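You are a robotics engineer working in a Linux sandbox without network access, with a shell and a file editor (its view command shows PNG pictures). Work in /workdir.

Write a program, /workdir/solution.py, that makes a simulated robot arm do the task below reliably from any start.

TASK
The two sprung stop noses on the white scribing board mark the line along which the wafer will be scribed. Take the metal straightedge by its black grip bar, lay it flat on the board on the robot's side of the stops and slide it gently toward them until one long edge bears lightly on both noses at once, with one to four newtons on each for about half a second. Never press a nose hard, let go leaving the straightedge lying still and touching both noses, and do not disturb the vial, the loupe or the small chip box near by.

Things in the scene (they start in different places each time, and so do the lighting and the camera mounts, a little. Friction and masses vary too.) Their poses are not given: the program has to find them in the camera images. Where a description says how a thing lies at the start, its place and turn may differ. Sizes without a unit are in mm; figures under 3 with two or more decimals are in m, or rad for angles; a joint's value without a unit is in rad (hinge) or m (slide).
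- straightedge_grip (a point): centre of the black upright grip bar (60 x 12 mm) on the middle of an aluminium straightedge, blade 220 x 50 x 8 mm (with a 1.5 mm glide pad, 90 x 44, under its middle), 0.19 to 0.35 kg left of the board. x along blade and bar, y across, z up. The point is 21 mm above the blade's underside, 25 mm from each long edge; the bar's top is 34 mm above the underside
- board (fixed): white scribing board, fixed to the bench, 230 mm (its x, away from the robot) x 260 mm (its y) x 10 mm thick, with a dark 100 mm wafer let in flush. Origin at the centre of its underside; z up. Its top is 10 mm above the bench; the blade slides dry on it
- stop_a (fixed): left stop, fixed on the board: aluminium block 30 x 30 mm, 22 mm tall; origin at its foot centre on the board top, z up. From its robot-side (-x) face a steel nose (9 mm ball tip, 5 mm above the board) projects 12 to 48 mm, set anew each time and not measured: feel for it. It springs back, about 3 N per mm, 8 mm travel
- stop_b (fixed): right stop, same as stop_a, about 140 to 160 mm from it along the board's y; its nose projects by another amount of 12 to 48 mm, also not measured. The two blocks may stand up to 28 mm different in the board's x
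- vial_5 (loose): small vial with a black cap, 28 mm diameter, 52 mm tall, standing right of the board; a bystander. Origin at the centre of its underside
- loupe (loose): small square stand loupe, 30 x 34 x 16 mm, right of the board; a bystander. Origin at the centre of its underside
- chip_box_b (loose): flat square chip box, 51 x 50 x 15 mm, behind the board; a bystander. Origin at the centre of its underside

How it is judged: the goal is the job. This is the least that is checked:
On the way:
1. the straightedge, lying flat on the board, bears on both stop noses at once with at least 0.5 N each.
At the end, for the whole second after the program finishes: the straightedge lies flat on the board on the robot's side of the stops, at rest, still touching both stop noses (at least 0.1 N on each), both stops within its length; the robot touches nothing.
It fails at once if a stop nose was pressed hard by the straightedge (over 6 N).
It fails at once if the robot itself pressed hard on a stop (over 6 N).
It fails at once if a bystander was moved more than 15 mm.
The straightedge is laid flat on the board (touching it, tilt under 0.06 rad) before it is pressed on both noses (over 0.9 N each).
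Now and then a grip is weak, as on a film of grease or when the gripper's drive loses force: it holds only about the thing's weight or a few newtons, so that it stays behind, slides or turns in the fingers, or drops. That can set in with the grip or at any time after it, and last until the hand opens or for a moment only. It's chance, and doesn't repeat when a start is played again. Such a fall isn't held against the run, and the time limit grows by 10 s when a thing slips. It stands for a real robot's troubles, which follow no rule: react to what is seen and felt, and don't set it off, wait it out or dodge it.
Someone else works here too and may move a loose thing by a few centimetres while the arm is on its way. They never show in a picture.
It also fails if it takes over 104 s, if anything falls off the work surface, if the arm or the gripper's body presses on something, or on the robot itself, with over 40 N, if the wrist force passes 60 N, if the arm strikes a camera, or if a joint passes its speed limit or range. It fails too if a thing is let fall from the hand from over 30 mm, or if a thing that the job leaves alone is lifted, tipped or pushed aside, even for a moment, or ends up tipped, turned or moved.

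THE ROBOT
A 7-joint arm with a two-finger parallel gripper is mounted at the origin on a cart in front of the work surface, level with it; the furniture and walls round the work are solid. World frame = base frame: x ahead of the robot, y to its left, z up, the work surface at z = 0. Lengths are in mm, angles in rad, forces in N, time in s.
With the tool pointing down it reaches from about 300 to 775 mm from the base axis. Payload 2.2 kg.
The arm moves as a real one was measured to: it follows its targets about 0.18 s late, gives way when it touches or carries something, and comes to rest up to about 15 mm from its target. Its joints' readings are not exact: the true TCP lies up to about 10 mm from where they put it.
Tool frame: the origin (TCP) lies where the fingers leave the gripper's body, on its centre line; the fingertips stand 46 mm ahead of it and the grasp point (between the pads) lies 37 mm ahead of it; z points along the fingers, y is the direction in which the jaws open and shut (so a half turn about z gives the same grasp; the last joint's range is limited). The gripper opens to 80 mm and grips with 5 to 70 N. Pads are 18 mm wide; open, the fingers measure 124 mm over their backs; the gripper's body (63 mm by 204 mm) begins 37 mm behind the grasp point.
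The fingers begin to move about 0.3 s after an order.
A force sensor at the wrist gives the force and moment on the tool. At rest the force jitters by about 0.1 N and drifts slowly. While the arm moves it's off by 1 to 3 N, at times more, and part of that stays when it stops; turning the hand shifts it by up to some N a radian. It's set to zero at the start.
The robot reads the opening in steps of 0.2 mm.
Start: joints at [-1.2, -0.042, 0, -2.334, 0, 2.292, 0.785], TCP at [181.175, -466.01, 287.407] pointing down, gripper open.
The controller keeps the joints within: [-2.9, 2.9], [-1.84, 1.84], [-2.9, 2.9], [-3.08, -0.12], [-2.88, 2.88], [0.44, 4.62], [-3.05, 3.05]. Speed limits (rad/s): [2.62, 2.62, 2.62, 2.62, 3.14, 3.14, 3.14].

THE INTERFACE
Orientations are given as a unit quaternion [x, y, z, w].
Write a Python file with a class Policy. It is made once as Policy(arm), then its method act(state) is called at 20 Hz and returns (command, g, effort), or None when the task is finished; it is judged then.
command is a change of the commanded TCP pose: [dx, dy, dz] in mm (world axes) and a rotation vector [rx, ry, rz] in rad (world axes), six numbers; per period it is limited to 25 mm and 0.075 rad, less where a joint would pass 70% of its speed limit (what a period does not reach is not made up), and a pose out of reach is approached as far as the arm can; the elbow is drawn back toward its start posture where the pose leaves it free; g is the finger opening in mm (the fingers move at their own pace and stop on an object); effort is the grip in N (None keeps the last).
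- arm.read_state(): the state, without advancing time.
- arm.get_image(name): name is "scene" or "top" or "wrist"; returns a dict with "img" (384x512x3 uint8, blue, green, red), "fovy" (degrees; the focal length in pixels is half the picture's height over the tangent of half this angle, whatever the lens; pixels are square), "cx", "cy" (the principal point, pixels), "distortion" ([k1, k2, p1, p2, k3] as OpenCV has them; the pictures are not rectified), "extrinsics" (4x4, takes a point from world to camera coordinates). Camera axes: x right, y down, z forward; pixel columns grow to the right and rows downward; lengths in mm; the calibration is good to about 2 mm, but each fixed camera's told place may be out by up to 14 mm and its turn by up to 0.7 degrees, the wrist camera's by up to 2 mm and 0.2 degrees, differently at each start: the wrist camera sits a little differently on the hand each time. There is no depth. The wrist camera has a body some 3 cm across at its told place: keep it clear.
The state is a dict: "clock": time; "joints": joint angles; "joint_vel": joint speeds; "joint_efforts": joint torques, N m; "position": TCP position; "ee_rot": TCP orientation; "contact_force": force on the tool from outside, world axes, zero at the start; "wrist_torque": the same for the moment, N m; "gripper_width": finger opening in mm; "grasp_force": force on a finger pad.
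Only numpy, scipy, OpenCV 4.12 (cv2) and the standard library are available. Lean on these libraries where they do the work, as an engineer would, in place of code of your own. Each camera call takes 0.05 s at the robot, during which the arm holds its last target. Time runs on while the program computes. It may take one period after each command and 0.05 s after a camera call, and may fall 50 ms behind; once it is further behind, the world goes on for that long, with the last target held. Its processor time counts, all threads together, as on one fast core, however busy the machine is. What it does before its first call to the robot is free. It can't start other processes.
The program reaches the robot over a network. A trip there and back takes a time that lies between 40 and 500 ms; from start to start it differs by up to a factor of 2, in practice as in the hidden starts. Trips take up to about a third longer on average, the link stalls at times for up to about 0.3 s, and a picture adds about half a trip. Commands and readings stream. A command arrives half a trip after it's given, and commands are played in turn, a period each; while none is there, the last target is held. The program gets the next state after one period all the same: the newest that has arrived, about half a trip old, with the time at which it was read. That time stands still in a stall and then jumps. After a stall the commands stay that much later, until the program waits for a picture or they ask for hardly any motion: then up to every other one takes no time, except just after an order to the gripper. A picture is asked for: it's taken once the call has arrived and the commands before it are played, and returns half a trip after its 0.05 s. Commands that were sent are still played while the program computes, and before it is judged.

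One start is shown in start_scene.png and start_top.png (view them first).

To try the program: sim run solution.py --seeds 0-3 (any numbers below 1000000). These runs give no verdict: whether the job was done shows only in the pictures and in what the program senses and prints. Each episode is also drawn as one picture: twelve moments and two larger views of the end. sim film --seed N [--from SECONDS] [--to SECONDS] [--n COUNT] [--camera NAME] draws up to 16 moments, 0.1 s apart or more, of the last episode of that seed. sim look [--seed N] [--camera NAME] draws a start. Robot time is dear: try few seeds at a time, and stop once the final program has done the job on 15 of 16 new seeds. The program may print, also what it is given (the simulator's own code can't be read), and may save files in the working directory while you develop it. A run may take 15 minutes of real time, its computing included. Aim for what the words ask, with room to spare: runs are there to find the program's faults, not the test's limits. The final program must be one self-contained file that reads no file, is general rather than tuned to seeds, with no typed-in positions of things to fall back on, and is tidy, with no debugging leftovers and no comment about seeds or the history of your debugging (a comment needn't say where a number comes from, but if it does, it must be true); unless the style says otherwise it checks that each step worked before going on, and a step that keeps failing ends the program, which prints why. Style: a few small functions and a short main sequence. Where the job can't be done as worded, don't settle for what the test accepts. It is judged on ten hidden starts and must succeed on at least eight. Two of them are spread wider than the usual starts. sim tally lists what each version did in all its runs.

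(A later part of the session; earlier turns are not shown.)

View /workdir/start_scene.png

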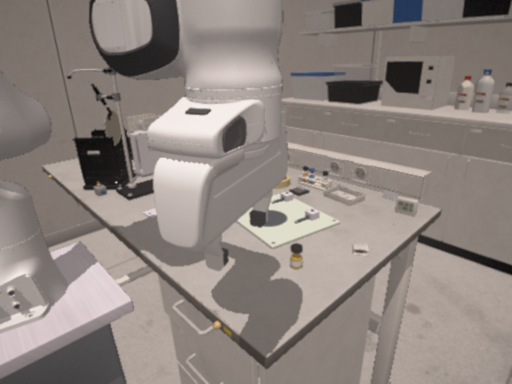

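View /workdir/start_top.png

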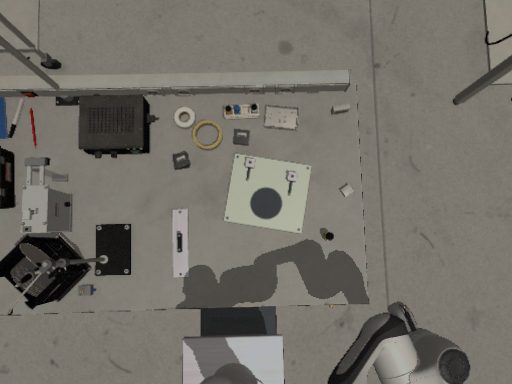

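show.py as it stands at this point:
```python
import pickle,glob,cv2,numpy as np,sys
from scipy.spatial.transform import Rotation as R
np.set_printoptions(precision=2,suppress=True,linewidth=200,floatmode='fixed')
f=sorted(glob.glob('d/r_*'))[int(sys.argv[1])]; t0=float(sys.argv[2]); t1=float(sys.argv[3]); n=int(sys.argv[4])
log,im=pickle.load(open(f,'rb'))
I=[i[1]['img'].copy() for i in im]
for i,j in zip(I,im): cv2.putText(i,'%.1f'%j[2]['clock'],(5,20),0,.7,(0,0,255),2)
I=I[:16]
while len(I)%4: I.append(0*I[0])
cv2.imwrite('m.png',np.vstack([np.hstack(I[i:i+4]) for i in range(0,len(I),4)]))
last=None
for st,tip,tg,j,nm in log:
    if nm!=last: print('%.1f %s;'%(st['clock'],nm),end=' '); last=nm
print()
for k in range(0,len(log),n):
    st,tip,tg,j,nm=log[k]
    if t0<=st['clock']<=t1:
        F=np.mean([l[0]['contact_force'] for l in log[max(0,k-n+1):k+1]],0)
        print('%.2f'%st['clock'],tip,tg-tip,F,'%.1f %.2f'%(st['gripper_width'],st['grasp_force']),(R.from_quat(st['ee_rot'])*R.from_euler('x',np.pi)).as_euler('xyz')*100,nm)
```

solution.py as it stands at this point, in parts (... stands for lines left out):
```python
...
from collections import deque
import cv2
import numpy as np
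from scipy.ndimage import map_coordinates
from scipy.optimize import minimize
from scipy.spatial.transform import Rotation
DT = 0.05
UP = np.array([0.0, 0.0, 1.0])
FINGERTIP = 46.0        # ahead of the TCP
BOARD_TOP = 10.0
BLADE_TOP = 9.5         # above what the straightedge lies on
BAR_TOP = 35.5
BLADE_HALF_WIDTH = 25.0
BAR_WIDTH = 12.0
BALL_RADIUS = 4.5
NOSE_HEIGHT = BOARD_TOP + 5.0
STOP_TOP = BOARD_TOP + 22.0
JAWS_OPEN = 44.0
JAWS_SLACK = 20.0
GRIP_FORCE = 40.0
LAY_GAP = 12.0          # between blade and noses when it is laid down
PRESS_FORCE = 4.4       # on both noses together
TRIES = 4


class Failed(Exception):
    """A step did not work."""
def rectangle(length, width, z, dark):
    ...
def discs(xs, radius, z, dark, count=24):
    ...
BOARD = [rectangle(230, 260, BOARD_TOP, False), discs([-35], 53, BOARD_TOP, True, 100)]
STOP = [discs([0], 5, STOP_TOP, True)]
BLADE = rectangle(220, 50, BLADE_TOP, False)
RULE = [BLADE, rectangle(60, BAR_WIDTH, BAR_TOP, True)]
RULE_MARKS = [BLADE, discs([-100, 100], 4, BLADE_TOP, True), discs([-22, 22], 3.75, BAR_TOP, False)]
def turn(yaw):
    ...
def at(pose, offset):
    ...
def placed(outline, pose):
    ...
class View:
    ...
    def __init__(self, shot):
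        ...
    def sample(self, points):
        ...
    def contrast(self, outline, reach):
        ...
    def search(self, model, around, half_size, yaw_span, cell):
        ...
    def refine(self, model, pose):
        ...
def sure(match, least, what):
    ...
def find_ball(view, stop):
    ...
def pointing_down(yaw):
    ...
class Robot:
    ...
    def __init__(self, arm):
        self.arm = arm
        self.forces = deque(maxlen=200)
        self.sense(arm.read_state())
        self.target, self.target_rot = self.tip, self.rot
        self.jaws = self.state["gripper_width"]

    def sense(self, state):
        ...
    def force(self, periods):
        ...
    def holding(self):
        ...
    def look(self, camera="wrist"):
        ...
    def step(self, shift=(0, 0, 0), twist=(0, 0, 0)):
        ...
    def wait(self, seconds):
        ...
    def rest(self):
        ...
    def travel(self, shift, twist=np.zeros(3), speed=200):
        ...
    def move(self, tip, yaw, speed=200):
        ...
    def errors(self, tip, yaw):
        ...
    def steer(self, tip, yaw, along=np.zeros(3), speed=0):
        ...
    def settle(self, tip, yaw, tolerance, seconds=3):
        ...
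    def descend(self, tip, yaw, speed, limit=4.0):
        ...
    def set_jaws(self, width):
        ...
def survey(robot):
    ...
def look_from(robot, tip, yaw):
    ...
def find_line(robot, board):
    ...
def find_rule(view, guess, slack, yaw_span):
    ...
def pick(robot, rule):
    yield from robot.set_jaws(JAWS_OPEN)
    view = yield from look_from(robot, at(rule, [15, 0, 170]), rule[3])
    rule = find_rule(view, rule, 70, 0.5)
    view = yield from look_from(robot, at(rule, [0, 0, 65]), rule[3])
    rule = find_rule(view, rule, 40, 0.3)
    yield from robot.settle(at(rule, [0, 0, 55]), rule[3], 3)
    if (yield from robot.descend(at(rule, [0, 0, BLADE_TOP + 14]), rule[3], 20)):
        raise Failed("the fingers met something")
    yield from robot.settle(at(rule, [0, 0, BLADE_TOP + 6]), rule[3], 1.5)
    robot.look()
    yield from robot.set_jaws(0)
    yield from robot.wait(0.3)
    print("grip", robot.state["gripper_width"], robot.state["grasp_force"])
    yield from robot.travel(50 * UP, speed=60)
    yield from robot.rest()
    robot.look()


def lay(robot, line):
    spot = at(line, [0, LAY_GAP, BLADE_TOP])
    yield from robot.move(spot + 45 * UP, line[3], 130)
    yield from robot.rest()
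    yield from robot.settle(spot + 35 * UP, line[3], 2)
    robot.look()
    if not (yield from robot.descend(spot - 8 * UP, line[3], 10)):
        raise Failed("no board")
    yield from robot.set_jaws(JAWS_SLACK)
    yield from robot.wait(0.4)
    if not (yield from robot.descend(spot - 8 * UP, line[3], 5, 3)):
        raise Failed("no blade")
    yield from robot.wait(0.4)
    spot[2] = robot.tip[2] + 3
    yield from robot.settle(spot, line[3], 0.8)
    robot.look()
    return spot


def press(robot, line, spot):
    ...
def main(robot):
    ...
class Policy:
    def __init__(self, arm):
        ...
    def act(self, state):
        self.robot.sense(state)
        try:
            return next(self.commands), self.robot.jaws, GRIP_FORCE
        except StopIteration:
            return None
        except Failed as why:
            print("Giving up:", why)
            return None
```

```bash
cd /workdir; python3 - <<'E'
s=open('solution.py').read()
a=s.index('    yield from robot.set_jaws(JAWS_SLACK)'); b=s.index('def main(')
s=s[:a]+'''    yield from robot.travel((robot.tip[2] + 3 - robot.target[2]) * UP)
    yield from robot.set_jaws(56)
    yield from robot.settle(at(line, [0, -5, BLADE_TOP + 5]), line[3], 1.2, 5)
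    yield from robot.rest()
    robot.look()
    return spot


def press(robot, line, spot):
    robot.effort = 5
    pad = lambda: 2 * robot.state["grasp_force"]
    while pad() < 5.0 and robot.jaws > 14:
        robot.jaws -= DT * (10 if robot.jaws > 38 else 3 if robot.jaws > 28 else 1.0)
        yield robot.step()
    yield from robot.wait(2.0)
    robot.look()
    while pad() > 0:
        robot.jaws += DT * 0.6
        yield robot.step()
    yield from robot.wait(3.0)
    robot.look()
    while pad() < 3.0 and robot.jaws > 14:
        robot.jaws -= DT * 0.4
        yield robot.step()
    yield from robot.wait(1.0)
    while pad() > 0:
        robot.jaws += DT * 0.6
        yield robot.step()
    yield from robot.set_jaws(56)
    yield from robot.travel(80 * UP, speed=80)
    yield from robot.rest()
    robot.look()


'''+s[b:]
s=s.replace('self.robot.jaws, GRIP_FORCE','self.robot.jaws, self.robot.effort').replace('        self.jaws = self.state["gripper_width"]\n','        self.jaws, self.effort = self.state["gripper_width"], GRIP_FORCE\n').replace('LAY_GAP = 12.0','LAY_GAP = 8.0').replace('BLADE_TOP + 6]','BLADE_TOP + 7]')
open('solution.py','w').write(s)
E
sed -i "s/'%.1f %.2f'%(st\['gripper_width'\],st\['grasp_force'\])/'%.2f %.1f %.2f'%(j,st['gripper_width'],2*st['grasp_force'])/" show.py
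cat solution.py wrap.txt > dev.py; sim run dev.py --seeds 20;  python3 show.py -1 33 100 5
```

View /workdir/m.png

```text
seed 20: ran (86.74 s, 1.23 s of it while the program computed)
  peaks (forces smoothed over 0.04 s; joint_speed as a share of its limit): {'wrist_N': 3.92, 'joint_speed': 0.41}; upsets: ['straightedge was moved 26 mm at 12.4 s']
  printed:
    board [ 506.115 -115.07    -0.367    0.02 ] balls [array([530.132, -41.072,  -0.367]), array([ 559.532, -185.01 ,   -0.367])] 146.9098362942386
    rule [521.855 220.283   0.      0.233] (np.float64(0.7253586649894714), array([522.311, 221.178,   0.467,   0.232]))
    rule [520.877 222.894   0.467   0.232] (np.float64(0.5570672154426575), array([521.565, 222.905,   0.637,   0.237]))
    grip 11.679 39.98258829116821
seed 20 drawn, picture: /workdir/pics/film_7_20.png
1 run
0.0 find_line/look_from/move/travel; 4.6 find_line/look_from/rest; 5.4 find_line/look_from/move/travel; 6.6 find_line/look_from/rest; 7.4 find_line/look_from/move/travel; 8.8 find_line/look_from/rest; 9.6 pick/set_jaws; 10.8 pick/look_from/move/travel; 13.5 pick/look_from/rest; 14.3 pick/look_from/move/travel; 15.8 pick/look_from/rest; 16.7 pick/settle; 18.8 pick/descend; 20.9 pick/settle; 21.2 pick/set_jaws; 22.4 pick/wait; 22.7 pick/travel; 23.9 pick/rest; 24.8 lay/move/travel; 28.1 lay/rest; 29.2 lay/settle; 30.7 lay/descend; 35.5 lay/travel; 35.9 lay/set_jaws; 36.9 lay/settle; 38.8 lay/rest; 39.6 press; 59.0 press/wait; 61.0 press; 68.5 press/wait; 71.5 press; 77.9 press/wait; 78.9 press; 81.9 press/set_jaws; 82.9 press/travel; 84.3 press/rest; 85.1 ; 
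33.00 [ 507.00 -120.28   45.34] [ 8.25 -1.99  0.38] [ 0.41 -2.69 -3.52] 0.00 11.7 79.95 [ -0.03  -0.00 177.22] lay/descend
33.25 [ 506.62 -120.14   42.89] [ 8.92 -2.22  0.32] [ 0.28 -2.57 -3.29] 0.00 11.7 79.96 [ -0.03  -0.02 177.22] lay/descend
33.50 [ 506.22 -120.05   40.45] [ 9.71 -2.41  0.26] [ 0.48 -2.60 -3.27] 0.00 11.7 79.95 [ -0.03  -0.04 177.22] lay/descend
33.75 [ 505.81 -119.95   38.04] [10.60 -2.64  0.17] [ 0.43 -2.96 -3.38] 0.00 11.7 79.95 [ -0.03  -0.04 177.22] lay/descend
34.00 [ 505.53 -119.87   35.69] [11.43 -2.88  0.03] [ 0.60 -3.17 -3.25] 0.00 11.7 79.95 [ -0.03  -0.05 177.23] lay/descend
34.25 [ 505.94 -119.93   33.29] [11.55 -2.96 -0.08] [ 0.57 -2.91 -3.38] 0.00 11.7 79.95 [ -0.03  -0.05 177.23] lay/descend
34.50 [ 506.54 -120.08   30.83] [11.36 -2.92 -0.12] [ 0.27 -2.80 -3.43] 0.00 11.7 79.96 [ -0.03  -0.05 177.23] lay/descend
34.75 [ 507.05 -120.21   28.33] [11.13 -2.88 -0.12] [ 0.40 -2.82 -3.14] 0.00 11.7 79.95 [ -0.03  -0.06 177.23] lay/descend
35.00 [ 507.54 -120.21   26.29] [10.82 -2.95 -0.58] [ 0.01 -2.68 -2.68] 0.00 11.7 79.96 [ -0.08  -0.03 177.24] lay/descend
35.25 [ 507.74 -120.31   26.24] [10.70 -2.90 -3.02] [-0.77 -2.49 -1.03] 0.00 11.7 79.96 [ -0.16   0.05 177.19] lay/descend
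35.50 [ 507.73 -120.25   26.12] [10.77 -3.00 -3.54] [-1.47 -2.21  0.66] 0.00 11.7 79.96 [ -0.16   0.07 177.16] lay/travel
35.75 [ 507.76 -120.26   26.08] [10.74 -2.99  2.20] [-2.25 -1.93  2.27] 0.00 11.7 79.96 [ -0.17   0.08 177.11] lay/travel
36.00 [ 507.92 -120.26   26.15] [10.58 -2.99  2.99] [-2.15 -2.06  2.20] 56.00 11.7 79.96 [ -0.20   0.09 177.07] lay/set_jaws
36.24 [ 508.35 -120.58   26.41] [10.14 -2.67  2.73] [-0.18 -2.64 -2.18] 56.00 11.7 79.95 [ -0.28   0.12 177.10] lay/set_jaws
36.50 [ 510.07 -120.96   27.38] [ 8.43 -2.28  1.76] [-0.00 -2.70 -1.22] 56.00 21.8 0.00 [ -0.58   0.24 177.20] lay/set_jaws
36.74 [ 511.59 -121.36   28.25] [ 6.90 -1.89  0.89] [ 0.22 -2.88 -0.12] 56.00 45.8 0.00 [ -0.84   0.35 177.23] lay/set_jaws
37.00 [ 511.60 -121.38   28.27] [ 8.14 -1.40  0.31] [ 0.26 -2.70 -0.04] 56.00 55.9 0.00 [ -0.85   0.35 177.22] lay/settle
37.25 [ 511.73 -121.26   28.32] [10.08 -0.76 -0.67] [ 0.23 -2.69 -0.11] 56.00 56.1 0.00 [ -0.86   0.36 177.25] lay/settle
37.50 [ 513.23 -120.53   29.04] [10.44 -0.84 -2.41] [ 0.43 -2.77 -0.05] 56.00 56.1 0.00 [ -1.07   0.45 177.39] lay/settle
37.75 [ 515.25 -119.74   28.81] [ 9.87 -1.15 -3.30] [ 0.45 -2.73 -0.17] 56.00 56.1 0.00 [ -1.24   0.52 177.56] lay/settle
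38.00 [ 517.16 -119.38   27.37] [ 8.95 -1.16 -2.72] [ 0.25 -2.64  0.02] 56.00 56.1 0.00 [ -1.27   0.52 177.65] lay/settle
38.25 [ 518.74 -119.16   26.03] [ 7.98 -1.09 -1.93] [ 0.38 -2.49  0.08] 56.00 56.1 0.00 [ -1.27   0.52 177.70] lay/settle
38.50 [ 519.94 -119.00   25.10] [ 7.08 -1.00 -1.29] [ 0.42 -2.59 -0.10] 56.00 56.1 0.00 [ -1.29   0.52 177.73] lay/settle
38.75 [ 520.67 -118.84   24.52] [ 6.43 -0.98 -0.83] [ 0.42 -2.69 -0.10] 56.00 56.1 0.00 [ -1.22   0.49 177.74] lay/rest
39.00 [ 520.90 -118.75   24.30] [ 6.20 -1.07 -0.60] [ 0.12 -2.65 -0.07] 56.00 56.1 0.00 [ -0.94   0.37 177.72] lay/rest
39.25 [ 521.08 -118.67   24.28] [ 6.02 -1.15 -0.59] [ 0.15 -2.81 -0.09] 56.00 56.1 0.00 [ -0.86   0.34 177.72] lay/rest
39.50 [ 521.02 -118.68   24.20] [ 6.08 -1.14 -0.51] [ 0.14 -2.77 -0.15] 56.00 56.1 0.00 [ -0.85   0.34 177.71] lay/rest
40.03 [ 521.05 -118.69   24.23] [ 6.05 -1.13 -0.54] [ 0.14 -2.73 -0.17] 54.00 56.1 0.00 [ -0.85   0.34 177.70] press
40.28 [ 521.03 -118.68   24.21] [ 6.07 -1.14 -0.52] [ 0.16 -2.73 -0.15] 51.50 56.1 0.00 [ -0.85   0.34 177.70] press
40.53 [ 521.05 -118.71   24.23] [ 6.05 -1.11 -0.53] [ 0.18 -2.79 -0.05] 49.00 54.3 0.00 [ -0.85   0.35 177.69] press
40.78 [ 521.05 -118.67   24.23] [ 6.05 -1.15 -0.54] [ 0.21 -2.72 -0.12] 46.50 51.8 0.00 [ -0.85   0.34 177.69] press
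41.03 [ 521.05 -118.70   24.24] [ 6.05 -1.12 -0.55] [ 0.12 -2.76 -0.05] 44.00 49.2 0.00 [ -0.85   0.35 177.68] press
41.28 [ 521.04 -118.69   24.22] [ 6.06 -1.13 -0.53] [ 0.15 -2.78 -0.12] 41.50 46.7 0.00 [ -0.85   0.34 177.68] press
41.53 [ 521.04 -118.69   24.22] [ 6.06 -1.13 -0.53] [ 0.20 -2.75 -0.06] 39.00 44.4 0.00 [ -0.85   0.34 177.67] press
41.78 [ 521.03 -118.68   24.20] [ 6.07 -1.14 -0.51] [ 0.16 -2.73 -0.09] 37.55 41.9 0.00 [ -0.84   0.34 177.67] press
42.03 [ 521.03 -118.69   24.21] [ 6.07 -1.13 -0.52] [ 0.16 -2.75 -0.10] 36.80 39.4 0.00 [ -0.85   0.35 177.67] press
42.27 [ 520.94 -118.68   24.18] [ 6.16 -1.14 -0.49] [ 0.06 -2.78 -0.08] 36.05 37.8 0.23 [ -0.81   0.33 177.67] press
42.53 [ 520.58 -118.82   24.04] [ 6.52 -0.99 -0.35] [-0.17 -2.65  0.21] 35.30 36.9 0.62 [ -0.67   0.28 177.63] press
42.78 [ 520.21 -118.92   23.90] [ 6.89 -0.90 -0.21] [-0.64 -2.60  0.58] 34.55 36.2 1.04 [ -0.52   0.23 177.60] press
43.03 [ 519.89 -119.07   23.80] [ 7.21 -0.75 -0.11] [-0.93 -2.66  0.71] 33.80 35.5 1.43 [ -0.39   0.19 177.57] press
43.28 [ 519.52 -119.16   23.66] [ 7.58 -0.65  0.03] [-1.46 -2.72  1.16] 33.05 34.6 1.87 [ -0.25   0.15 177.54] press
43.53 [ 519.24 -119.25   23.55] [ 7.86 -0.56  0.14] [-1.94 -2.67  1.41] 32.30 33.9 2.22 [ -0.13   0.11 177.52] press
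43.78 [ 519.18 -119.35   23.54] [ 7.92 -0.47  0.15] [-1.91 -2.72  1.44] 31.55 33.2 2.25 [ -0.12   0.11 177.50] press
44.03 [ 519.14 -119.43   23.53] [ 7.96 -0.39  0.17] [-2.06 -2.78  1.49] 30.80 32.5 2.45 [ -0.11   0.11 177.49] press
44.28 [ 519.11 -119.52   23.52] [ 7.99 -0.30  0.17] [-2.13 -2.77  1.63] 30.05 31.6 2.53 [ -0.10   0.12 177.48] press
44.53 [ 519.06 -119.59   23.52] [ 8.04 -0.23  0.17] [-2.14 -2.89  1.76] 29.30 30.9 2.50 [ -0.09   0.12 177.47] press
44.78 [ 519.06 -119.66   23.52] [ 8.04 -0.16  0.17] [-2.22 -2.80  1.88] 28.55 30.2 2.61 [ -0.08   0.12 177.46] press
45.03 [ 519.04 -119.74   23.53] [ 8.06 -0.08  0.17] [-2.26 -2.87  1.99] 27.90 29.3 2.63 [ -0.08   0.13 177.44] press
45.28 [ 519.02 -119.74   23.51] [ 8.08 -0.08  0.19] [-2.26 -2.93  1.89] 27.65 28.6 2.54 [ -0.08   0.13 177.45] press
45.53 [ 519.03 -119.79   23.53] [ 8.07 -0.03  0.16] [-2.15 -2.95  1.92] 27.40 27.9 2.56 [ -0.08   0.13 177.44] press
45.78 [ 518.99 -119.82   23.51] [8.11 0.00 0.18] [-2.25 -3.11  1.85] 27.15 27.7 2.61 [ -0.07   0.13 177.43] press
46.03 [ 518.98 -119.83   23.49] [8.12 0.01 0.20] [-2.18 -2.95  1.91] 26.90 27.5 2.64 [ -0.07   0.13 177.43] press
46.28 [ 518.99 -119.84   23.50] [8.11 0.02 0.19] [-2.26 -2.98  2.08] 26.65 27.3 2.67 [ -0.07   0.13 177.43] press
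46.53 [ 518.98 -119.86   23.51] [8.12 0.04 0.19] [-2.21 -3.04  1.85] 26.40 27.0 2.51 [ -0.07   0.13 177.43] press
46.78 [ 518.98 -119.82   23.49] [8.12 0.00 0.20] [-2.15 -3.02  1.85] 26.15 26.8 2.56 [ -0.07   0.13 177.43] press
47.03 [ 518.96 -119.86   23.48] [8.14 0.04 0.21] [-2.23 -3.12  1.85] 25.90 26.6 2.59 [ -0.06   0.13 177.43] press
47.28 [ 518.96 -119.85   23.48] [8.14 0.03 0.21] [-2.25 -3.02  1.91] 25.65 26.1 2.62 [ -0.06   0.13 177.42] press
47.53 [ 518.97 -119.87   23.49] [8.13 0.05 0.20] [-2.24 -3.09  1.94] 25.40 25.9 2.65 [ -0.06   0.13 177.43] press
47.78 [ 518.96 -119.88   23.49] [8.14 0.06 0.20] [-2.25 -2.94  2.08] 25.15 25.6 2.67 [ -0.06   0.13 177.43] press
48.03 [ 518.94 -119.90   23.49] [8.16 0.08 0.20] [-2.19 -3.09  1.88] 24.90 25.4 2.50 [ -0.06   0.13 177.42] press
48.28 [ 518.96 -119.91   23.48] [8.14 0.09 0.21] [-2.12 -3.07  1.81] 24.65 25.2 2.55 [ -0.06   0.13 177.42] press
48.53 [ 518.96 -119.91   23.50] [8.14 0.09 0.19] [-2.20 -3.10  1.93] 24.40 25.0 2.58 [ -0.06   0.13 177.42] press
48.78 [ 518.94 -119.96   23.49] [8.16 0.14 0.20] [-2.27 -3.08  1.93] 24.15 24.7 2.61 [ -0.06   0.14 177.41] press
49.03 [ 518.92 -119.93   23.47] [8.18 0.11 0.22] [-2.25 -3.13  2.02] 23.90 24.5 2.63 [ -0.05   0.13 177.42] press
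49.28 [ 518.95 -119.95   23.50] [8.15 0.13 0.19] [-2.29 -3.13  2.03] 23.65 24.3 2.66 [ -0.06   0.14 177.42] press
49.53 [ 518.92 -119.96   23.48] [8.18 0.14 0.21] [-2.32 -3.16  2.04] 23.40 24.0 2.75 [ -0.05   0.14 177.41] press
49.78 [ 518.87 -119.98   23.46] [8.23 0.16 0.23] [-2.16 -3.10  1.94] 23.15 23.8 2.52 [ -0.03   0.13 177.41] press
50.03 [ 518.87 -120.01   23.46] [8.23 0.19 0.23] [-2.16 -3.08  1.88] 22.90 23.4 2.50 [ -0.03   0.13 177.41] press
50.28 [ 518.86 -119.99   23.46] [8.24 0.17 0.23] [-2.05 -3.05  1.80] 22.65 23.1 2.56 [ -0.03   0.13 177.41] press
50.53 [ 518.89 -120.03   23.50] [8.21 0.21 0.19] [-2.08 -3.10  1.85] 22.40 22.9 2.60 [ -0.04   0.13 177.40] press
50.77 [ 518.85 -120.00   23.46] [8.25 0.18 0.23] [-2.17 -3.14  1.97] 22.15 22.7 2.62 [ -0.03   0.13 177.41] press
51.03 [ 518.86 -120.03   23.47] [8.24 0.21 0.23] [-2.22 -3.07  1.99] 21.90 22.4 2.65 [ -0.03   0.13 177.40] press
51.28 [ 518.88 -120.04   23.48] [8.22 0.22 0.21] [-2.17 -3.04  2.00] 21.65 22.2 2.68 [ -0.03   0.13 177.40] press
51.52 [ 518.84 -120.06   23.46] [8.26 0.24 0.23] [-2.14 -3.04  1.78] 21.40 22.0 2.50 [ -0.02   0.13 177.39] press
51.78 [ 518.86 -120.03   23.47] [8.24 0.21 0.22] [-2.05 -3.11  1.67] 21.15 21.8 2.49 [ -0.03   0.13 177.40] press
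52.03 [ 518.84 -120.02   23.46] [8.26 0.21 0.23] [-2.05 -3.14  1.71] 20.90 21.5 2.52 [ -0.02   0.13 177.40] press
52.28 [ 518.85 -120.07   23.46] [8.25 0.25 0.23] [-2.04 -3.14  1.82] 20.65 21.3 2.55 [ -0.02   0.13 177.40] press
52.53 [ 518.86 -120.04   23.48] [8.24 0.22 0.21] [-2.13 -3.13  1.89] 20.40 21.1 2.58 [ -0.03   0.13 177.40] press
52.78 [ 518.84 -120.06   23.46] [8.26 0.24 0.23] [-2.15 -3.13  1.92] 20.15 20.6 2.61 [ -0.02   0.13 177.40] press
53.03 [ 518.86 -120.08   23.47] [8.24 0.26 0.22] [-2.10 -3.10  1.91] 19.90 20.4 2.64 [ -0.03   0.14 177.39] press
53.28 [ 518.84 -120.07   23.46] [8.26 0.25 0.23] [-2.18 -3.20  1.99] 19.65 20.2 2.67 [ -0.02   0.13 177.40] press
53.53 [ 518.82 -120.10   23.45] [8.28 0.28 0.24] [-2.19 -3.15  2.07] 19.40 19.9 2.76 [ -0.02   0.13 177.39] press
53.78 [ 518.82 -120.09   23.45] [8.28 0.27 0.24] [-2.09 -3.01  1.67] 19.15 19.7 2.52 [ -0.02   0.14 177.39] press
54.03 [ 518.79 -120.10   23.45] [8.31 0.28 0.24] [-2.04 -3.03  1.63] 18.90 19.5 2.51 [ -0.01   0.14 177.39] press
54.28 [ 518.86 -120.09   23.48] [8.24 0.27 0.22] [-2.06 -3.07  1.67] 18.65 19.2 2.53 [ -0.03   0.14 177.39] press
54.53 [ 518.83 -120.10   23.46] [8.27 0.28 0.23] [-2.11 -3.13  1.77] 18.40 19.0 2.55 [ -0.02   0.13 177.39] press
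54.78 [ 518.81 -120.13   23.46] [8.29 0.31 0.23] [-2.14 -3.17  1.79] 18.15 18.8 2.58 [ -0.02   0.14 177.38] press
55.03 [ 518.83 -120.11   23.46] [8.27 0.29 0.23] [-2.19 -3.18  1.84] 17.90 18.5 2.61 [ -0.02   0.14 177.39] press
55.28 [ 518.84 -120.13   23.47] [8.26 0.31 0.22] [-2.25 -3.11  1.93] 17.65 18.3 2.64 [ -0.02   0.14 177.39] press
55.52 [ 518.83 -120.12   23.46] [8.27 0.30 0.23] [-2.12 -3.12  1.97] 17.40 17.9 2.67 [ -0.02   0.14 177.39] press
55.78 [ 518.83 -120.09   23.47] [8.27 0.27 0.22] [-2.22 -3.06  2.02] 17.15 17.6 2.70 [ -0.02   0.14 177.39] press
56.03 [ 518.83 -120.13   23.45] [8.27 0.31 0.24] [-2.13 -3.14  1.69] 16.90 17.4 2.37 [ -0.02   0.14 177.39] press
56.28 [ 518.81 -120.14   23.44] [8.29 0.32 0.25] [-2.05 -3.11  1.63] 16.65 17.2 2.46 [ -0.01   0.14 177.38] press
56.53 [ 518.85 -120.15   23.47] [8.25 0.33 0.22] [-2.00 -3.13  1.56] 16.40 16.9 2.50 [ -0.02   0.14 177.39] press
56.78 [ 518.82 -120.15   23.47] [8.28 0.33 0.22] [-1.97 -3.18  1.67] 16.15 16.7 2.53 [ -0.02   0.14 177.39] press
57.03 [ 518.82 -120.11   23.46] [8.28 0.29 0.23] [-2.05 -3.19  1.79] 15.90 16.5 2.56 [ -0.02   0.14 177.39] press
57.28 [ 518.82 -120.16   23.47] [8.28 0.34 0.23] [-2.14 -3.15  1.79] 15.65 16.3 2.63 [ -0.02   0.14 177.39] press
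57.53 [ 518.83 -120.15   23.47] [8.27 0.33 0.22] [-2.28 -3.15  1.95] 15.40 16.0 2.83 [ -0.02   0.14 177.38] press
57.78 [ 518.83 -120.15   23.47] [8.27 0.33 0.22] [-2.45 -3.01  2.14] 15.15 15.8 2.94 [ -0.02   0.14 177.39] press
58.03 [ 518.76 -120.22   23.44] [8.34 0.40 0.25] [-2.39 -3.13  1.84] 14.90 15.6 2.81 [ -0.00   0.14 177.37] press
58.28 [ 518.75 -120.21   23.44] [8.35 0.39 0.26] [-2.36 -3.22  1.83] 14.65 15.1 2.78 [  0.01   0.14 177.38] press
58.53 [ 518.74 -120.23   23.43] [8.36 0.42 0.26] [-2.29 -3.10  1.67] 14.40 14.9 2.76 [  0.01   0.14 177.37] press
58.78 [ 518.76 -120.29   23.45] [8.34 0.47 0.24] [-2.25 -3.19  1.68] 14.15 14.7 2.76 [  0.00   0.14 177.36] press
59.03 [ 518.74 -120.33   23.45] [8.36 0.52 0.25] [-2.27 -3.29  1.67] 14.00 14.4 2.76 [  0.01   0.15 177.36] press/wait
59.28 [ 518.74 -120.33   23.45] [8.36 0.51 0.24] [-2.29 -3.25  1.71] 14.00 14.2 2.76 [  0.00   0.15 177.36] press/wait
59.53 [ 518.74 -120.36   23.44] [8.36 0.54 0.25] [-2.34 -3.21  1.68] 14.00 14.0 2.81 [  0.00   0.15 177.36] press/wait
59.78 [ 518.75 -120.37   23.47] [8.35 0.56 0.22] [-2.35 -3.31  1.71] 14.00 14.0 2.84 [  0.00   0.15 177.35] press/wait
60.03 [ 518.72 -120.37   23.45] [8.38 0.55 0.24] [-2.38 -3.33  1.78] 14.00 14.0 2.84 [  0.01   0.15 177.35] press/wait
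60.28 [ 518.76 -120.40   23.48] [8.34 0.58 0.21] [-2.38 -3.29  1.69] 14.00 14.0 2.84 [ -0.00   0.15 177.35] press/wait
60.52 [ 518.72 -120.39   23.45] [8.38 0.57 0.24] [-2.39 -3.29  1.68] 14.00 14.0 2.84 [  0.01   0.15 177.35] press/wait
60.78 [ 518.71 -120.38   23.44] [8.39 0.56 0.25] [-2.38 -3.26  1.68] 14.00 14.0 2.84 [  0.01   0.15 177.35] press/wait
61.32 [ 518.72 -120.39   23.44] [8.38 0.57 0.25] [-2.39 -3.31  1.76] 14.06 14.0 2.83 [  0.01   0.15 177.35] press
61.56 [ 518.72 -120.37   23.45] [8.38 0.55 0.24] [-2.37 -3.30  1.68] 14.21 14.0 2.84 [  0.01   0.15 177.35] press
61.82 [ 518.73 -120.35   23.46] [8.37 0.53 0.24] [-2.29 -3.23  1.65] 14.36 14.0 2.33 [  0.01   0.15 177.35] press
62.07 [ 518.76 -120.37   23.47] [8.34 0.55 0.22] [-1.00 -3.45  0.65] 14.51 14.2 1.22 [  0.00   0.15 177.36] press
62.32 [ 518.79 -120.34   23.46] [8.31 0.52 0.23] [-0.43 -3.43 -0.24] 14.66 14.4 0.88 [ -0.00   0.16 177.36] press
62.57 [ 518.87 -120.24   23.51] [8.23 0.42 0.18] [-0.30 -3.47 -0.32] 14.81 14.4 0.84 [ -0.01   0.16 177.38] press
62.81 [ 518.93 -120.19   23.54] [8.17 0.38 0.15] [-0.38 -3.40 -0.32] 14.96 14.7 0.78 [ -0.02   0.16 177.39] press
63.07 [ 518.97 -120.10   23.54] [8.13 0.28 0.16] [-0.34 -3.32 -0.35] 15.11 14.9 0.71 [ -0.02   0.16 177.41] press
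63.32 [ 519.02 -120.05   23.56] [8.08 0.23 0.13] [-0.22 -3.23 -0.31] 15.26 14.9 0.67 [ -0.03   0.17 177.43] press
63.56 [ 519.12 -120.00   23.62] [7.98 0.18 0.07] [-0.19 -3.37 -0.39] 15.41 15.1 0.65 [ -0.04   0.17 177.44] press
63.82 [ 519.16 -119.95   23.64] [7.94 0.14 0.05] [-0.15 -3.25 -0.32] 15.56 15.3 0.59 [ -0.05   0.18 177.45] press
64.07 [ 519.26 -119.87   23.67] [7.84 0.05 0.02] [-0.15 -3.21 -0.32] 15.71 15.3 0.55 [ -0.06   0.18 177.46] press
64.32 [ 519.32 -119.82   23.72] [ 7.78  0.00 -0.02] [-0.06 -3.20 -0.36] 15.86 15.6 0.52 [ -0.07   0.18 177.47] press
64.57 [ 519.36 -119.76   23.71] [ 7.74 -0.05 -0.02] [-0.09 -3.11 -0.37] 16.01 15.6 0.48 [ -0.07   0.19 177.49] press
64.82 [ 519.47 -119.71   23.78] [ 7.63 -0.11 -0.09] [-0.06 -3.13 -0.32] 16.16 15.8 0.44 [ -0.09   0.20 177.51] press
65.07 [ 519.51 -119.67   23.78] [ 7.59 -0.14 -0.09] [ 0.03 -3.07 -0.34] 16.31 16.0 0.41 [ -0.09   0.20 177.51] press
65.32 [ 519.55 -119.60   23.80] [ 7.55 -0.22 -0.10] [ 0.11 -2.99 -0.42] 16.46 16.0 0.37 [ -0.10   0.20 177.53] press
65.57 [ 519.65 -119.54   23.86] [ 7.45 -0.28 -0.17] [ 0.12 -3.04 -0.32] 16.61 16.3 0.34 [ -0.11   0.20 177.54] press
65.82 [ 519.71 -119.52   23.88] [ 7.39 -0.30 -0.19] [ 0.14 -3.06 -0.40] 16.76 16.5 0.31 [ -0.12   0.21 177.55] press
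66.07 [ 519.75 -119.42   23.89] [ 7.35 -0.40 -0.19] [ 0.15 -3.00 -0.39] 16.91 16.5 0.27 [ -0.12   0.21 177.57] press
66.32 [ 519.84 -119.43   23.93] [ 7.26 -0.39 -0.24] [ 0.16 -2.95 -0.38] 17.06 16.7 0.24 [ -0.14   0.22 177.57] press
66.57 [ 519.90 -119.40   23.97] [ 7.20 -0.42 -0.28] [ 0.19 -2.90 -0.29] 17.21 16.9 0.21 [ -0.15   0.22 177.57] press
66.82 [ 519.96 -119.35   23.99] [ 7.14 -0.47 -0.30] [ 0.21 -2.97 -0.43] 17.36 16.9 0.18 [ -0.16   0.22 177.58] press
67.07 [ 520.07 -119.32   24.05] [ 7.03 -0.50 -0.36] [ 0.31 -2.99 -0.30] 17.51 17.2 0.15 [ -0.17   0.23 177.59] press
67.32 [ 520.11 -119.26   24.07] [ 6.99 -0.56 -0.38] [ 0.24 -2.87 -0.38] 17.66 17.4 0.12 [ -0.18   0.23 177.60] press
67.57 [ 520.18 -119.21   24.09] [ 6.92 -0.61 -0.40] [ 0.32 -2.84 -0.31] 17.81 17.4 0.09 [ -0.19   0.23 177.61] press
67.82 [ 520.22 -119.18   24.11] [ 6.88 -0.64 -0.42] [ 0.38 -2.86 -0.39] 17.96 17.6 0.06 [ -0.19   0.23 177.61] press
68.07 [ 520.30 -119.17   24.14] [ 6.80 -0.65 -0.45] [ 0.34 -2.85 -0.29] 18.11 17.9 0.03 [ -0.21   0.24 177.61] press
68.32 [ 520.37 -119.14   24.19] [ 6.73 -0.68 -0.50] [ 0.34 -2.82 -0.22] 18.26 17.9 0.01 [ -0.22   0.24 177.62] press
68.57 [ 520.38 -119.16   24.19] [ 6.72 -0.66 -0.50] [ 0.38 -2.75 -0.14] 18.32 18.1 0.00 [ -0.22   0.24 177.61] press/wait
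68.82 [ 520.44 -119.13   24.24] [ 6.66 -0.69 -0.55] [ 0.33 -2.85 -0.11] 18.32 18.3 0.00 [ -0.23   0.25 177.61] press/wait
69.06 [ 520.42 -119.14   24.21] [ 6.68 -0.68 -0.51] [ 0.30 -2.80 -0.21] 18.32 18.3 0.00 [ -0.22   0.24 177.62] press/wait
69.32 [ 520.40 -119.14   24.21] [ 6.70 -0.68 -0.51] [ 0.36 -2.70 -0.17] 18.32 18.3 0.00 [ -0.22   0.24 177.61] press/wait
69.57 [ 520.42 -119.16   24.21] [ 6.68 -0.66 -0.52] [ 0.30 -2.74 -0.24] 18.32 18.3 0.00 [ -0.22   0.25 177.62] press/wait
69.82 [ 520.43 -119.13   24.22] [ 6.67 -0.69 -0.53] [ 0.33 -2.82 -0.19] 18.32 18.3 0.00 [ -0.23   0.24 177.62] press/wait
70.07 [ 520.40 -119.14   24.20] [ 6.70 -0.68 -0.51] [ 0.32 -2.86 -0.22] 18.32 18.3 0.00 [ -0.22   0.24 177.61] press/wait
70.32 [ 520.42 -119.11   24.21] [ 6.68 -0.71 -0.52] [ 0.34 -2.76 -0.22] 18.32 18.3 0.00 [ -0.23   0.24 177.62] press/wait
70.57 [ 520.43 -119.13   24.22] [ 6.67 -0.69 -0.53] [ 0.30 -2.78 -0.13] 18.32 18.3 0.00 [ -0.23   0.24 177.61] press/wait
70.82 [ 520.43 -119.13   24.23] [ 6.67 -0.69 -0.54] [ 0.48 -2.75 -0.23] 18.32 18.3 0.00 [ -0.23   0.24 177.61] press/wait
71.07 [ 520.41 -119.12   24.22] [ 6.69 -0.70 -0.53] [ 0.38 -2.84 -0.26] 18.32 18.3 0.00 [ -0.23   0.24 177.62] press/wait
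71.32 [ 520.44 -119.14   24.23] [ 6.66 -0.67 -0.54] [ 0.32 -2.78 -0.25] 18.32 18.3 0.00 [ -0.23   0.25 177.61] press/wait
71.88 [ 520.42 -119.13   24.22] [ 6.68 -0.69 -0.53] [ 0.39 -2.81 -0.23] 18.26 18.3 0.00 [ -0.23   0.24 177.61] press
72.13 [ 520.45 -119.12   24.23] [ 6.65 -0.70 -0.54] [ 0.38 -2.78 -0.26] 18.16 18.3 0.00 [ -0.23   0.24 177.62] press
72.38 [ 520.42 -119.11   24.21] [ 6.68 -0.71 -0.52] [ 0.38 -2.89 -0.26] 18.06 18.3 0.00 [ -0.23   0.24 177.62] press
72.63 [ 520.40 -119.15   24.20] [ 6.70 -0.67 -0.51] [ 0.44 -2.81 -0.25] 17.96 18.1 0.00 [ -0.22   0.24 177.62] press
72.88 [ 520.44 -119.13   24.23] [ 6.66 -0.69 -0.54] [ 0.40 -2.89 -0.25] 17.86 18.1 0.00 [ -0.23   0.25 177.62] press
73.13 [ 520.41 -119.13   24.22] [ 6.69 -0.69 -0.53] [ 0.33 -2.86 -0.14] 17.76 17.9 0.14 [ -0.23   0.24 177.61] press
73.38 [ 520.43 -119.14   24.23] [ 6.67 -0.68 -0.54] [-0.19 -2.88 -0.01] 17.66 17.9 0.87 [ -0.23   0.25 177.62] press
73.63 [ 520.43 -119.10   24.22] [ 6.67 -0.71 -0.52] [-1.16 -2.95  0.62] 17.56 17.9 1.90 [ -0.23   0.24 177.62] press
73.88 [ 520.37 -119.16   24.20] [ 6.73 -0.66 -0.51] [-1.65 -2.87  1.19] 17.46 17.6 2.11 [ -0.21   0.24 177.61] press
74.13 [ 520.32 -119.18   24.17] [ 6.78 -0.64 -0.48] [-1.79 -2.90  1.35] 17.36 17.6 2.17 [ -0.19   0.23 177.61] press
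74.38 [ 520.26 -119.17   24.16] [ 6.84 -0.65 -0.46] [-1.84 -2.85  1.34] 17.26 17.4 2.23 [ -0.17   0.22 177.61] press
74.63 [ 520.22 -119.18   24.14] [ 6.88 -0.63 -0.45] [-1.93 -2.81  1.41] 17.16 17.4 2.22 [ -0.15   0.22 177.60] press
74.88 [ 520.17 -119.21   24.12] [ 6.93 -0.61 -0.43] [-1.99 -2.92  1.47] 17.06 17.4 2.33 [ -0.13   0.21 177.60] press
75.13 [ 520.13 -119.23   24.12] [ 6.97 -0.59 -0.43] [-1.97 -2.85  1.47] 16.96 17.2 2.40 [ -0.11   0.21 177.59] press
75.38 [ 520.07 -119.26   24.09] [ 7.03 -0.56 -0.40] [-2.13 -2.79  1.51] 16.86 17.2 2.46 [ -0.09   0.20 177.59] press
75.63 [ 520.02 -119.26   24.06] [ 7.08 -0.56 -0.37] [-2.18 -2.79  1.59] 16.76 16.9 2.52 [ -0.07   0.19 177.59] press
75.88 [ 519.98 -119.28   24.06] [ 7.12 -0.54 -0.37] [-2.14 -2.77  1.61] 16.66 16.9 2.61 [ -0.05   0.18 177.58] press
76.13 [ 519.94 -119.28   24.03] [ 7.16 -0.54 -0.34] [-2.28 -2.78  1.68] 16.56 16.7 2.66 [ -0.03   0.18 177.58] press
76.38 [ 519.88 -119.32   24.02] [ 7.22 -0.50 -0.32] [-2.38 -2.77  1.72] 16.46 16.7 2.67 [ -0.01   0.17 177.57] press
76.63 [ 519.83 -119.34   24.01] [ 7.27 -0.48 -0.32] [-2.46 -2.80  1.79] 16.36 16.7 2.72 [  0.00   0.17 177.57] press
76.88 [ 519.80 -119.33   24.00] [ 7.30 -0.48 -0.30] [-2.44 -2.80  1.84] 16.26 16.5 2.65 [  0.02   0.16 177.57] press
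77.13 [ 519.75 -119.35   23.96] [ 7.35 -0.47 -0.27] [-2.58 -2.80  1.86] 16.16 16.5 2.95 [  0.04   0.16 177.57] press
77.38 [ 519.72 -119.39   23.97] [ 7.38 -0.43 -0.28] [-2.51 -2.76  1.81] 16.06 16.3 2.94 [  0.05   0.16 177.56] press
77.63 [ 519.70 -119.41   23.97] [ 7.40 -0.41 -0.28] [-2.52 -2.78  1.83] 15.96 16.3 2.78 [  0.06   0.15 177.55] press
77.88 [ 519.66 -119.41   23.94] [ 7.44 -0.41 -0.25] [-2.64 -2.76  1.93] 15.88 16.0 3.01 [  0.07   0.15 177.55] press/wait
78.13 [ 519.62 -119.43   23.92] [ 7.48 -0.39 -0.23] [-2.48 -2.77  1.90] 15.88 16.0 2.57 [  0.08   0.14 177.55] press/wait
78.38 [ 519.63 -119.45   23.93] [ 7.47 -0.37 -0.24] [-2.52 -2.84  1.84] 15.88 16.0 2.88 [  0.08   0.15 177.54] press/wait
78.63 [ 519.64 -119.45   23.95] [ 7.46 -0.37 -0.26] [-2.58 -2.87  1.93] 15.88 15.8 2.94 [  0.08   0.15 177.55] press/wait
78.88 [ 519.64 -119.46   23.96] [ 7.46 -0.36 -0.26] [-2.57 -2.87  1.98] 15.91 15.8 2.94 [  0.08   0.15 177.55] press
79.13 [ 519.62 -119.43   23.93] [ 7.48 -0.39 -0.24] [-2.58 -2.94  1.91] 16.06 15.8 2.94 [  0.09   0.15 177.55] press
79.38 [ 519.63 -119.45   23.94] [ 7.47 -0.37 -0.25] [-2.51 -2.90  1.87] 16.21 16.0 2.73 [  0.08   0.15 177.55] press
79.63 [ 519.62 -119.43   23.93] [ 7.48 -0.39 -0.24] [-1.33 -2.74  0.98] 16.36 16.0 1.18 [  0.08   0.15 177.55] press
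79.88 [ 519.63 -119.43   23.94] [ 7.47 -0.39 -0.24] [-0.10 -2.85  0.07] 16.51 16.3 0.33 [  0.09   0.14 177.55] press
80.13 [ 519.72 -119.40   23.98] [ 7.38 -0.42 -0.29] [ 0.24 -2.91 -0.27] 16.66 16.3 0.20 [  0.07   0.15 177.56] press
80.38 [ 519.79 -119.37   24.01] [ 7.31 -0.45 -0.32] [ 0.20 -2.77 -0.25] 16.81 16.5 0.17 [  0.06   0.16 177.57] press
80.63 [ 519.84 -119.34   24.04] [ 7.26 -0.48 -0.35] [ 0.27 -2.82 -0.23] 16.96 16.7 0.14 [  0.05   0.16 177.57] press
80.88 [ 519.91 -119.33   24.07] [ 7.19 -0.49 -0.38] [ 0.28 -2.74 -0.20] 17.11 16.7 0.11 [  0.04   0.17 177.58] press
81.13 [ 519.99 -119.29   24.11] [ 7.11 -0.53 -0.41] [ 0.28 -2.81 -0.09] 17.26 16.9 0.08 [  0.03   0.17 177.60] press
81.38 [ 520.04 -119.28   24.13] [ 7.06 -0.54 -0.44] [ 0.32 -2.78 -0.15] 17.41 17.2 0.05 [  0.03   0.17 177.60] press
81.63 [ 520.10 -119.26   24.15] [ 7.00 -0.56 -0.46] [ 0.43 -2.78 -0.18] 17.56 17.2 0.02 [  0.02   0.18 177.60] press
81.88 [ 520.16 -119.25   24.20] [ 6.94 -0.57 -0.51] [ 0.42 -2.66 -0.09] 17.71 17.4 0.00 [  0.01   0.18 177.61] press
82.13 [ 520.20 -119.24   24.22] [ 6.90 -0.58 -0.53] [ 0.34 -2.75 -0.07] 56.00 17.6 0.00 [ -0.00   0.19 177.61] press/set_jaws
82.38 [ 520.20 -119.22   24.22] [ 6.90 -0.60 -0.53] [ 0.37 -2.76 -0.14] 56.00 17.6 0.00 [ -0.00   0.18 177.61] press/set_jaws
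82.63 [ 520.18 -119.23   24.20] [ 6.92 -0.59 -0.51] [ 0.49 -2.73 -0.14] 56.00 37.6 0.00 [  0.00   0.19 177.61] press/set_jaws
82.88 [ 520.18 -119.24   24.21] [ 6.92 -0.58 -0.26] [ 0.39 -2.72 -0.10] 56.00 55.6 0.00 [  0.00   0.18 177.61] press/travel
83.13 [ 520.18 -119.23   24.22] [ 6.92 -0.58  8.20] [ 0.35 -2.79 -0.08] 56.00 56.1 0.00 [  0.00   0.19 177.61] press/travel
83.38 [ 521.15 -119.44   24.77] [ 5.95 -0.38 25.71] [ 0.31 -2.73 -0.15] 56.00 56.1 0.00 [ -0.17   0.26 177.61] press/travel
83.63 [ 524.16 -120.25   30.17] [ 2.94  0.43 42.42] [ 0.37 -2.72 -0.76] 56.00 56.1 0.00 [ -0.42   0.41 177.60] press/travel
83.88 [ 527.28 -121.22   50.41] [-0.18  1.41 41.56] [-0.29 -3.19 -0.40] 56.00 56.1 0.00 [ -0.33   0.50 177.59] press/travel
84.13 [ 530.06 -122.00   74.16] [-2.96  2.19 28.53] [ 0.35 -2.38 -0.21] 56.00 56.1 0.00 [ -0.35   0.63 177.56] press/travel
84.38 [ 531.29 -122.34   91.06] [-4.19  2.52 12.63] [ 1.05 -2.70 -0.30] 56.00 56.1 0.00 [ -0.36   0.72 177.53] press/rest
84.63 [ 531.69 -122.39   97.23] [-4.59  2.57  6.46] [ 0.25 -2.73 -0.19] 56.00 56.1 0.00 [ -0.40   0.76 177.52] press/rest
84.88 [ 531.41 -122.30   97.05] [-4.31  2.48  6.64] [ 0.29 -2.75 -0.34] 56.00 56.1 0.00 [ -0.35   0.73 177.53] press/rest
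```

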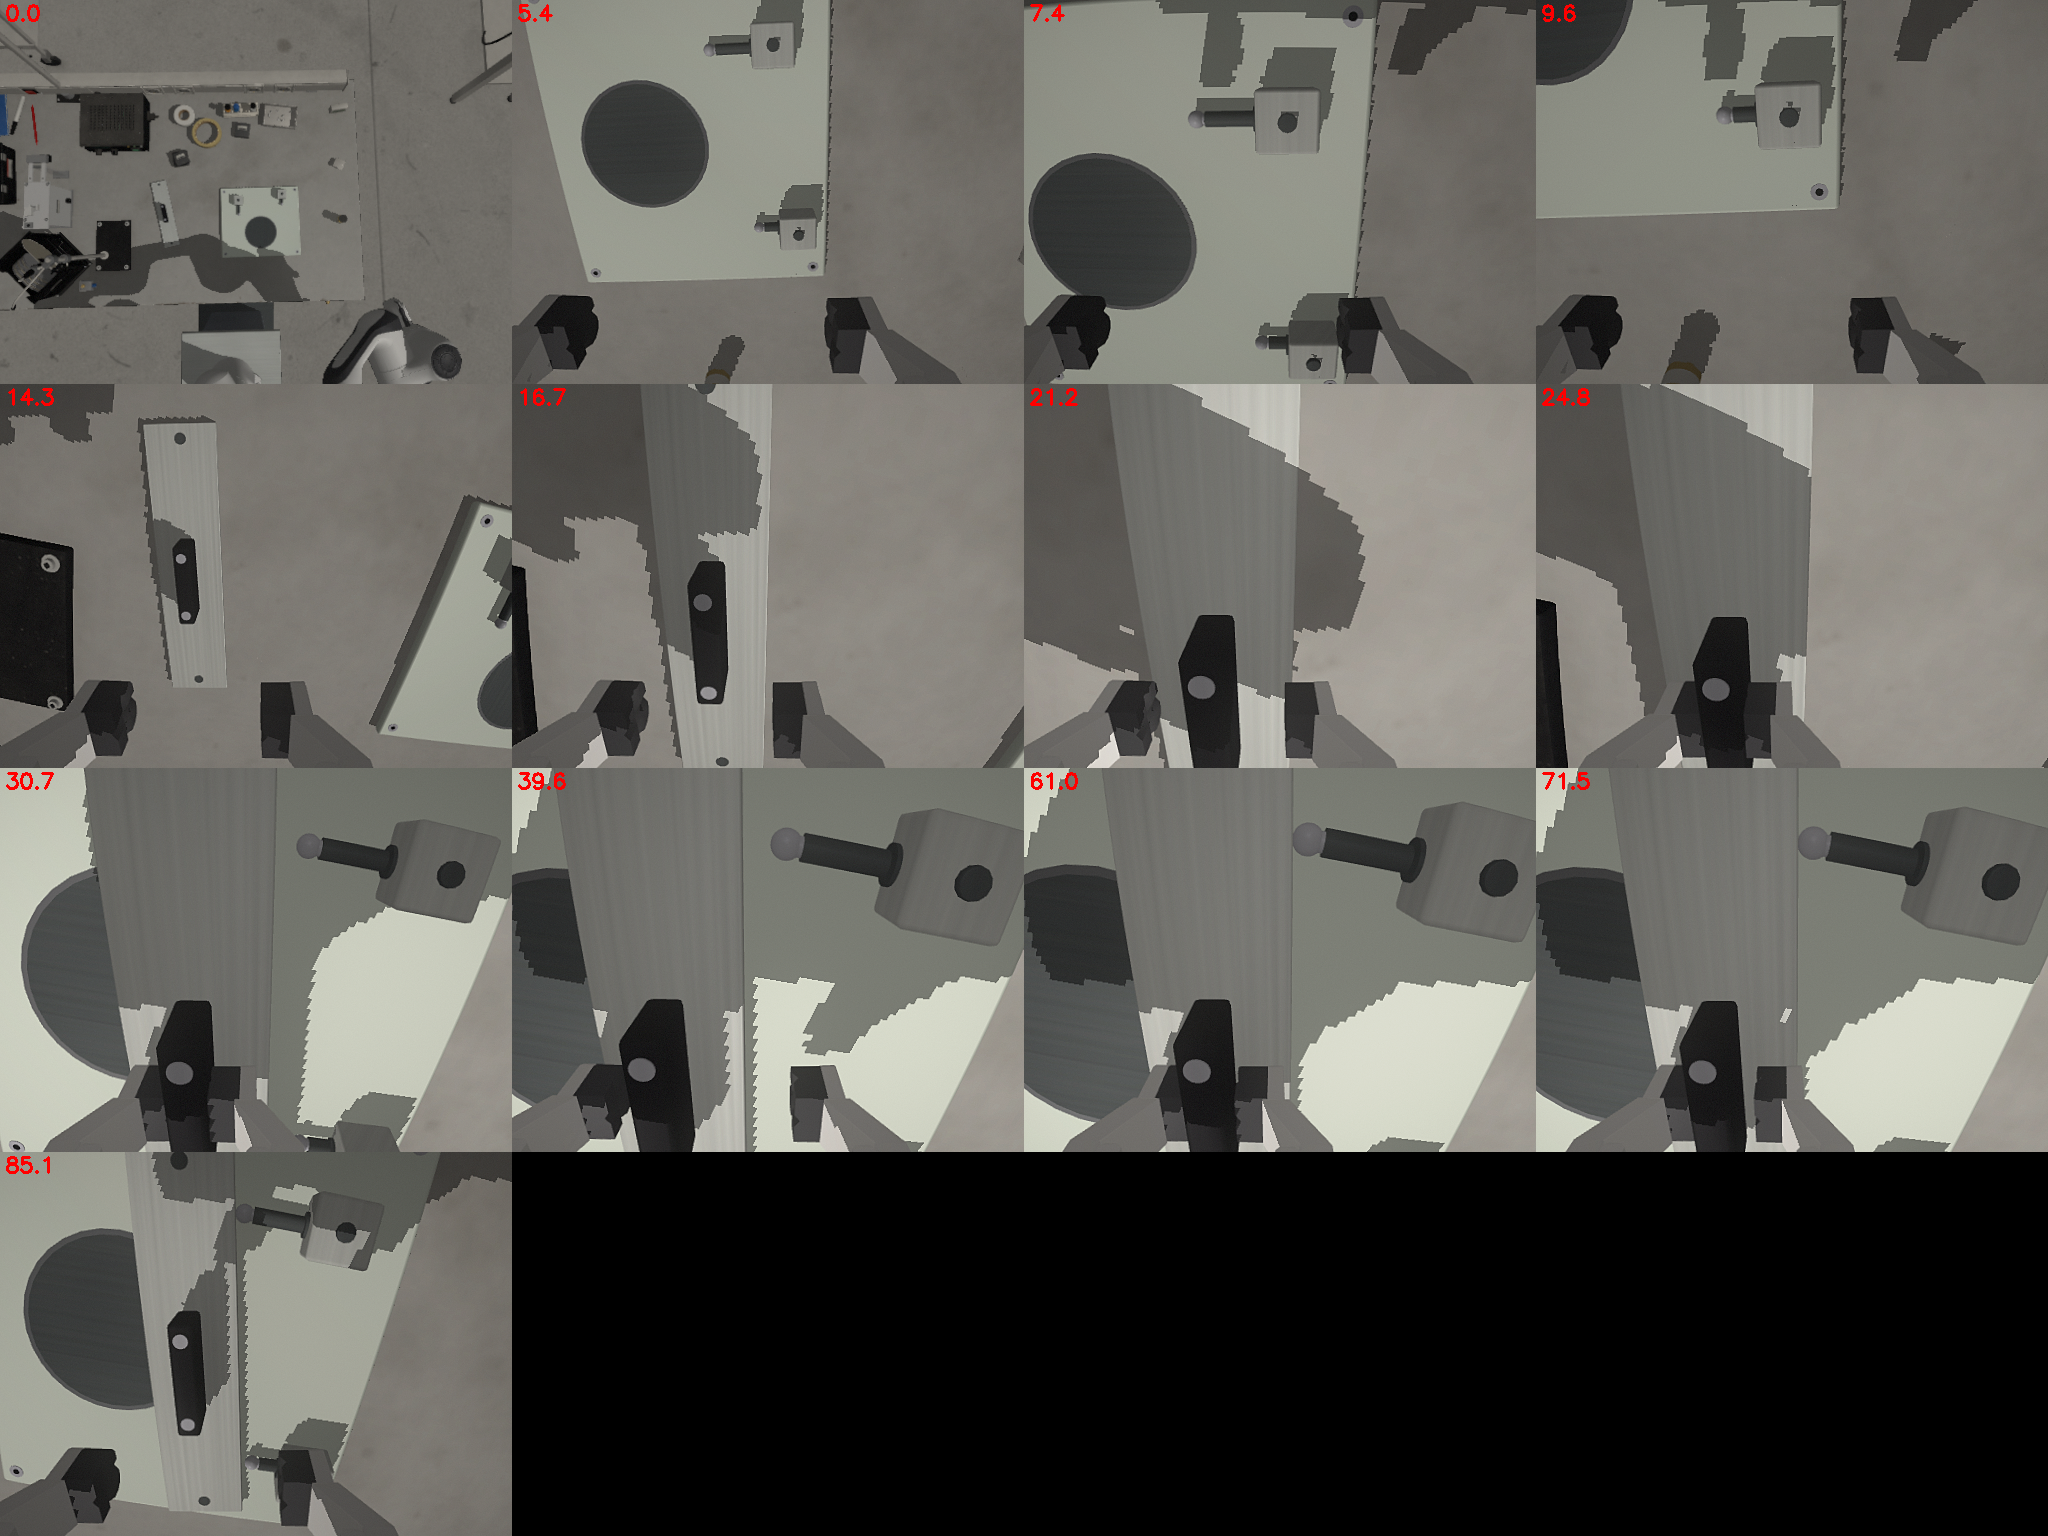

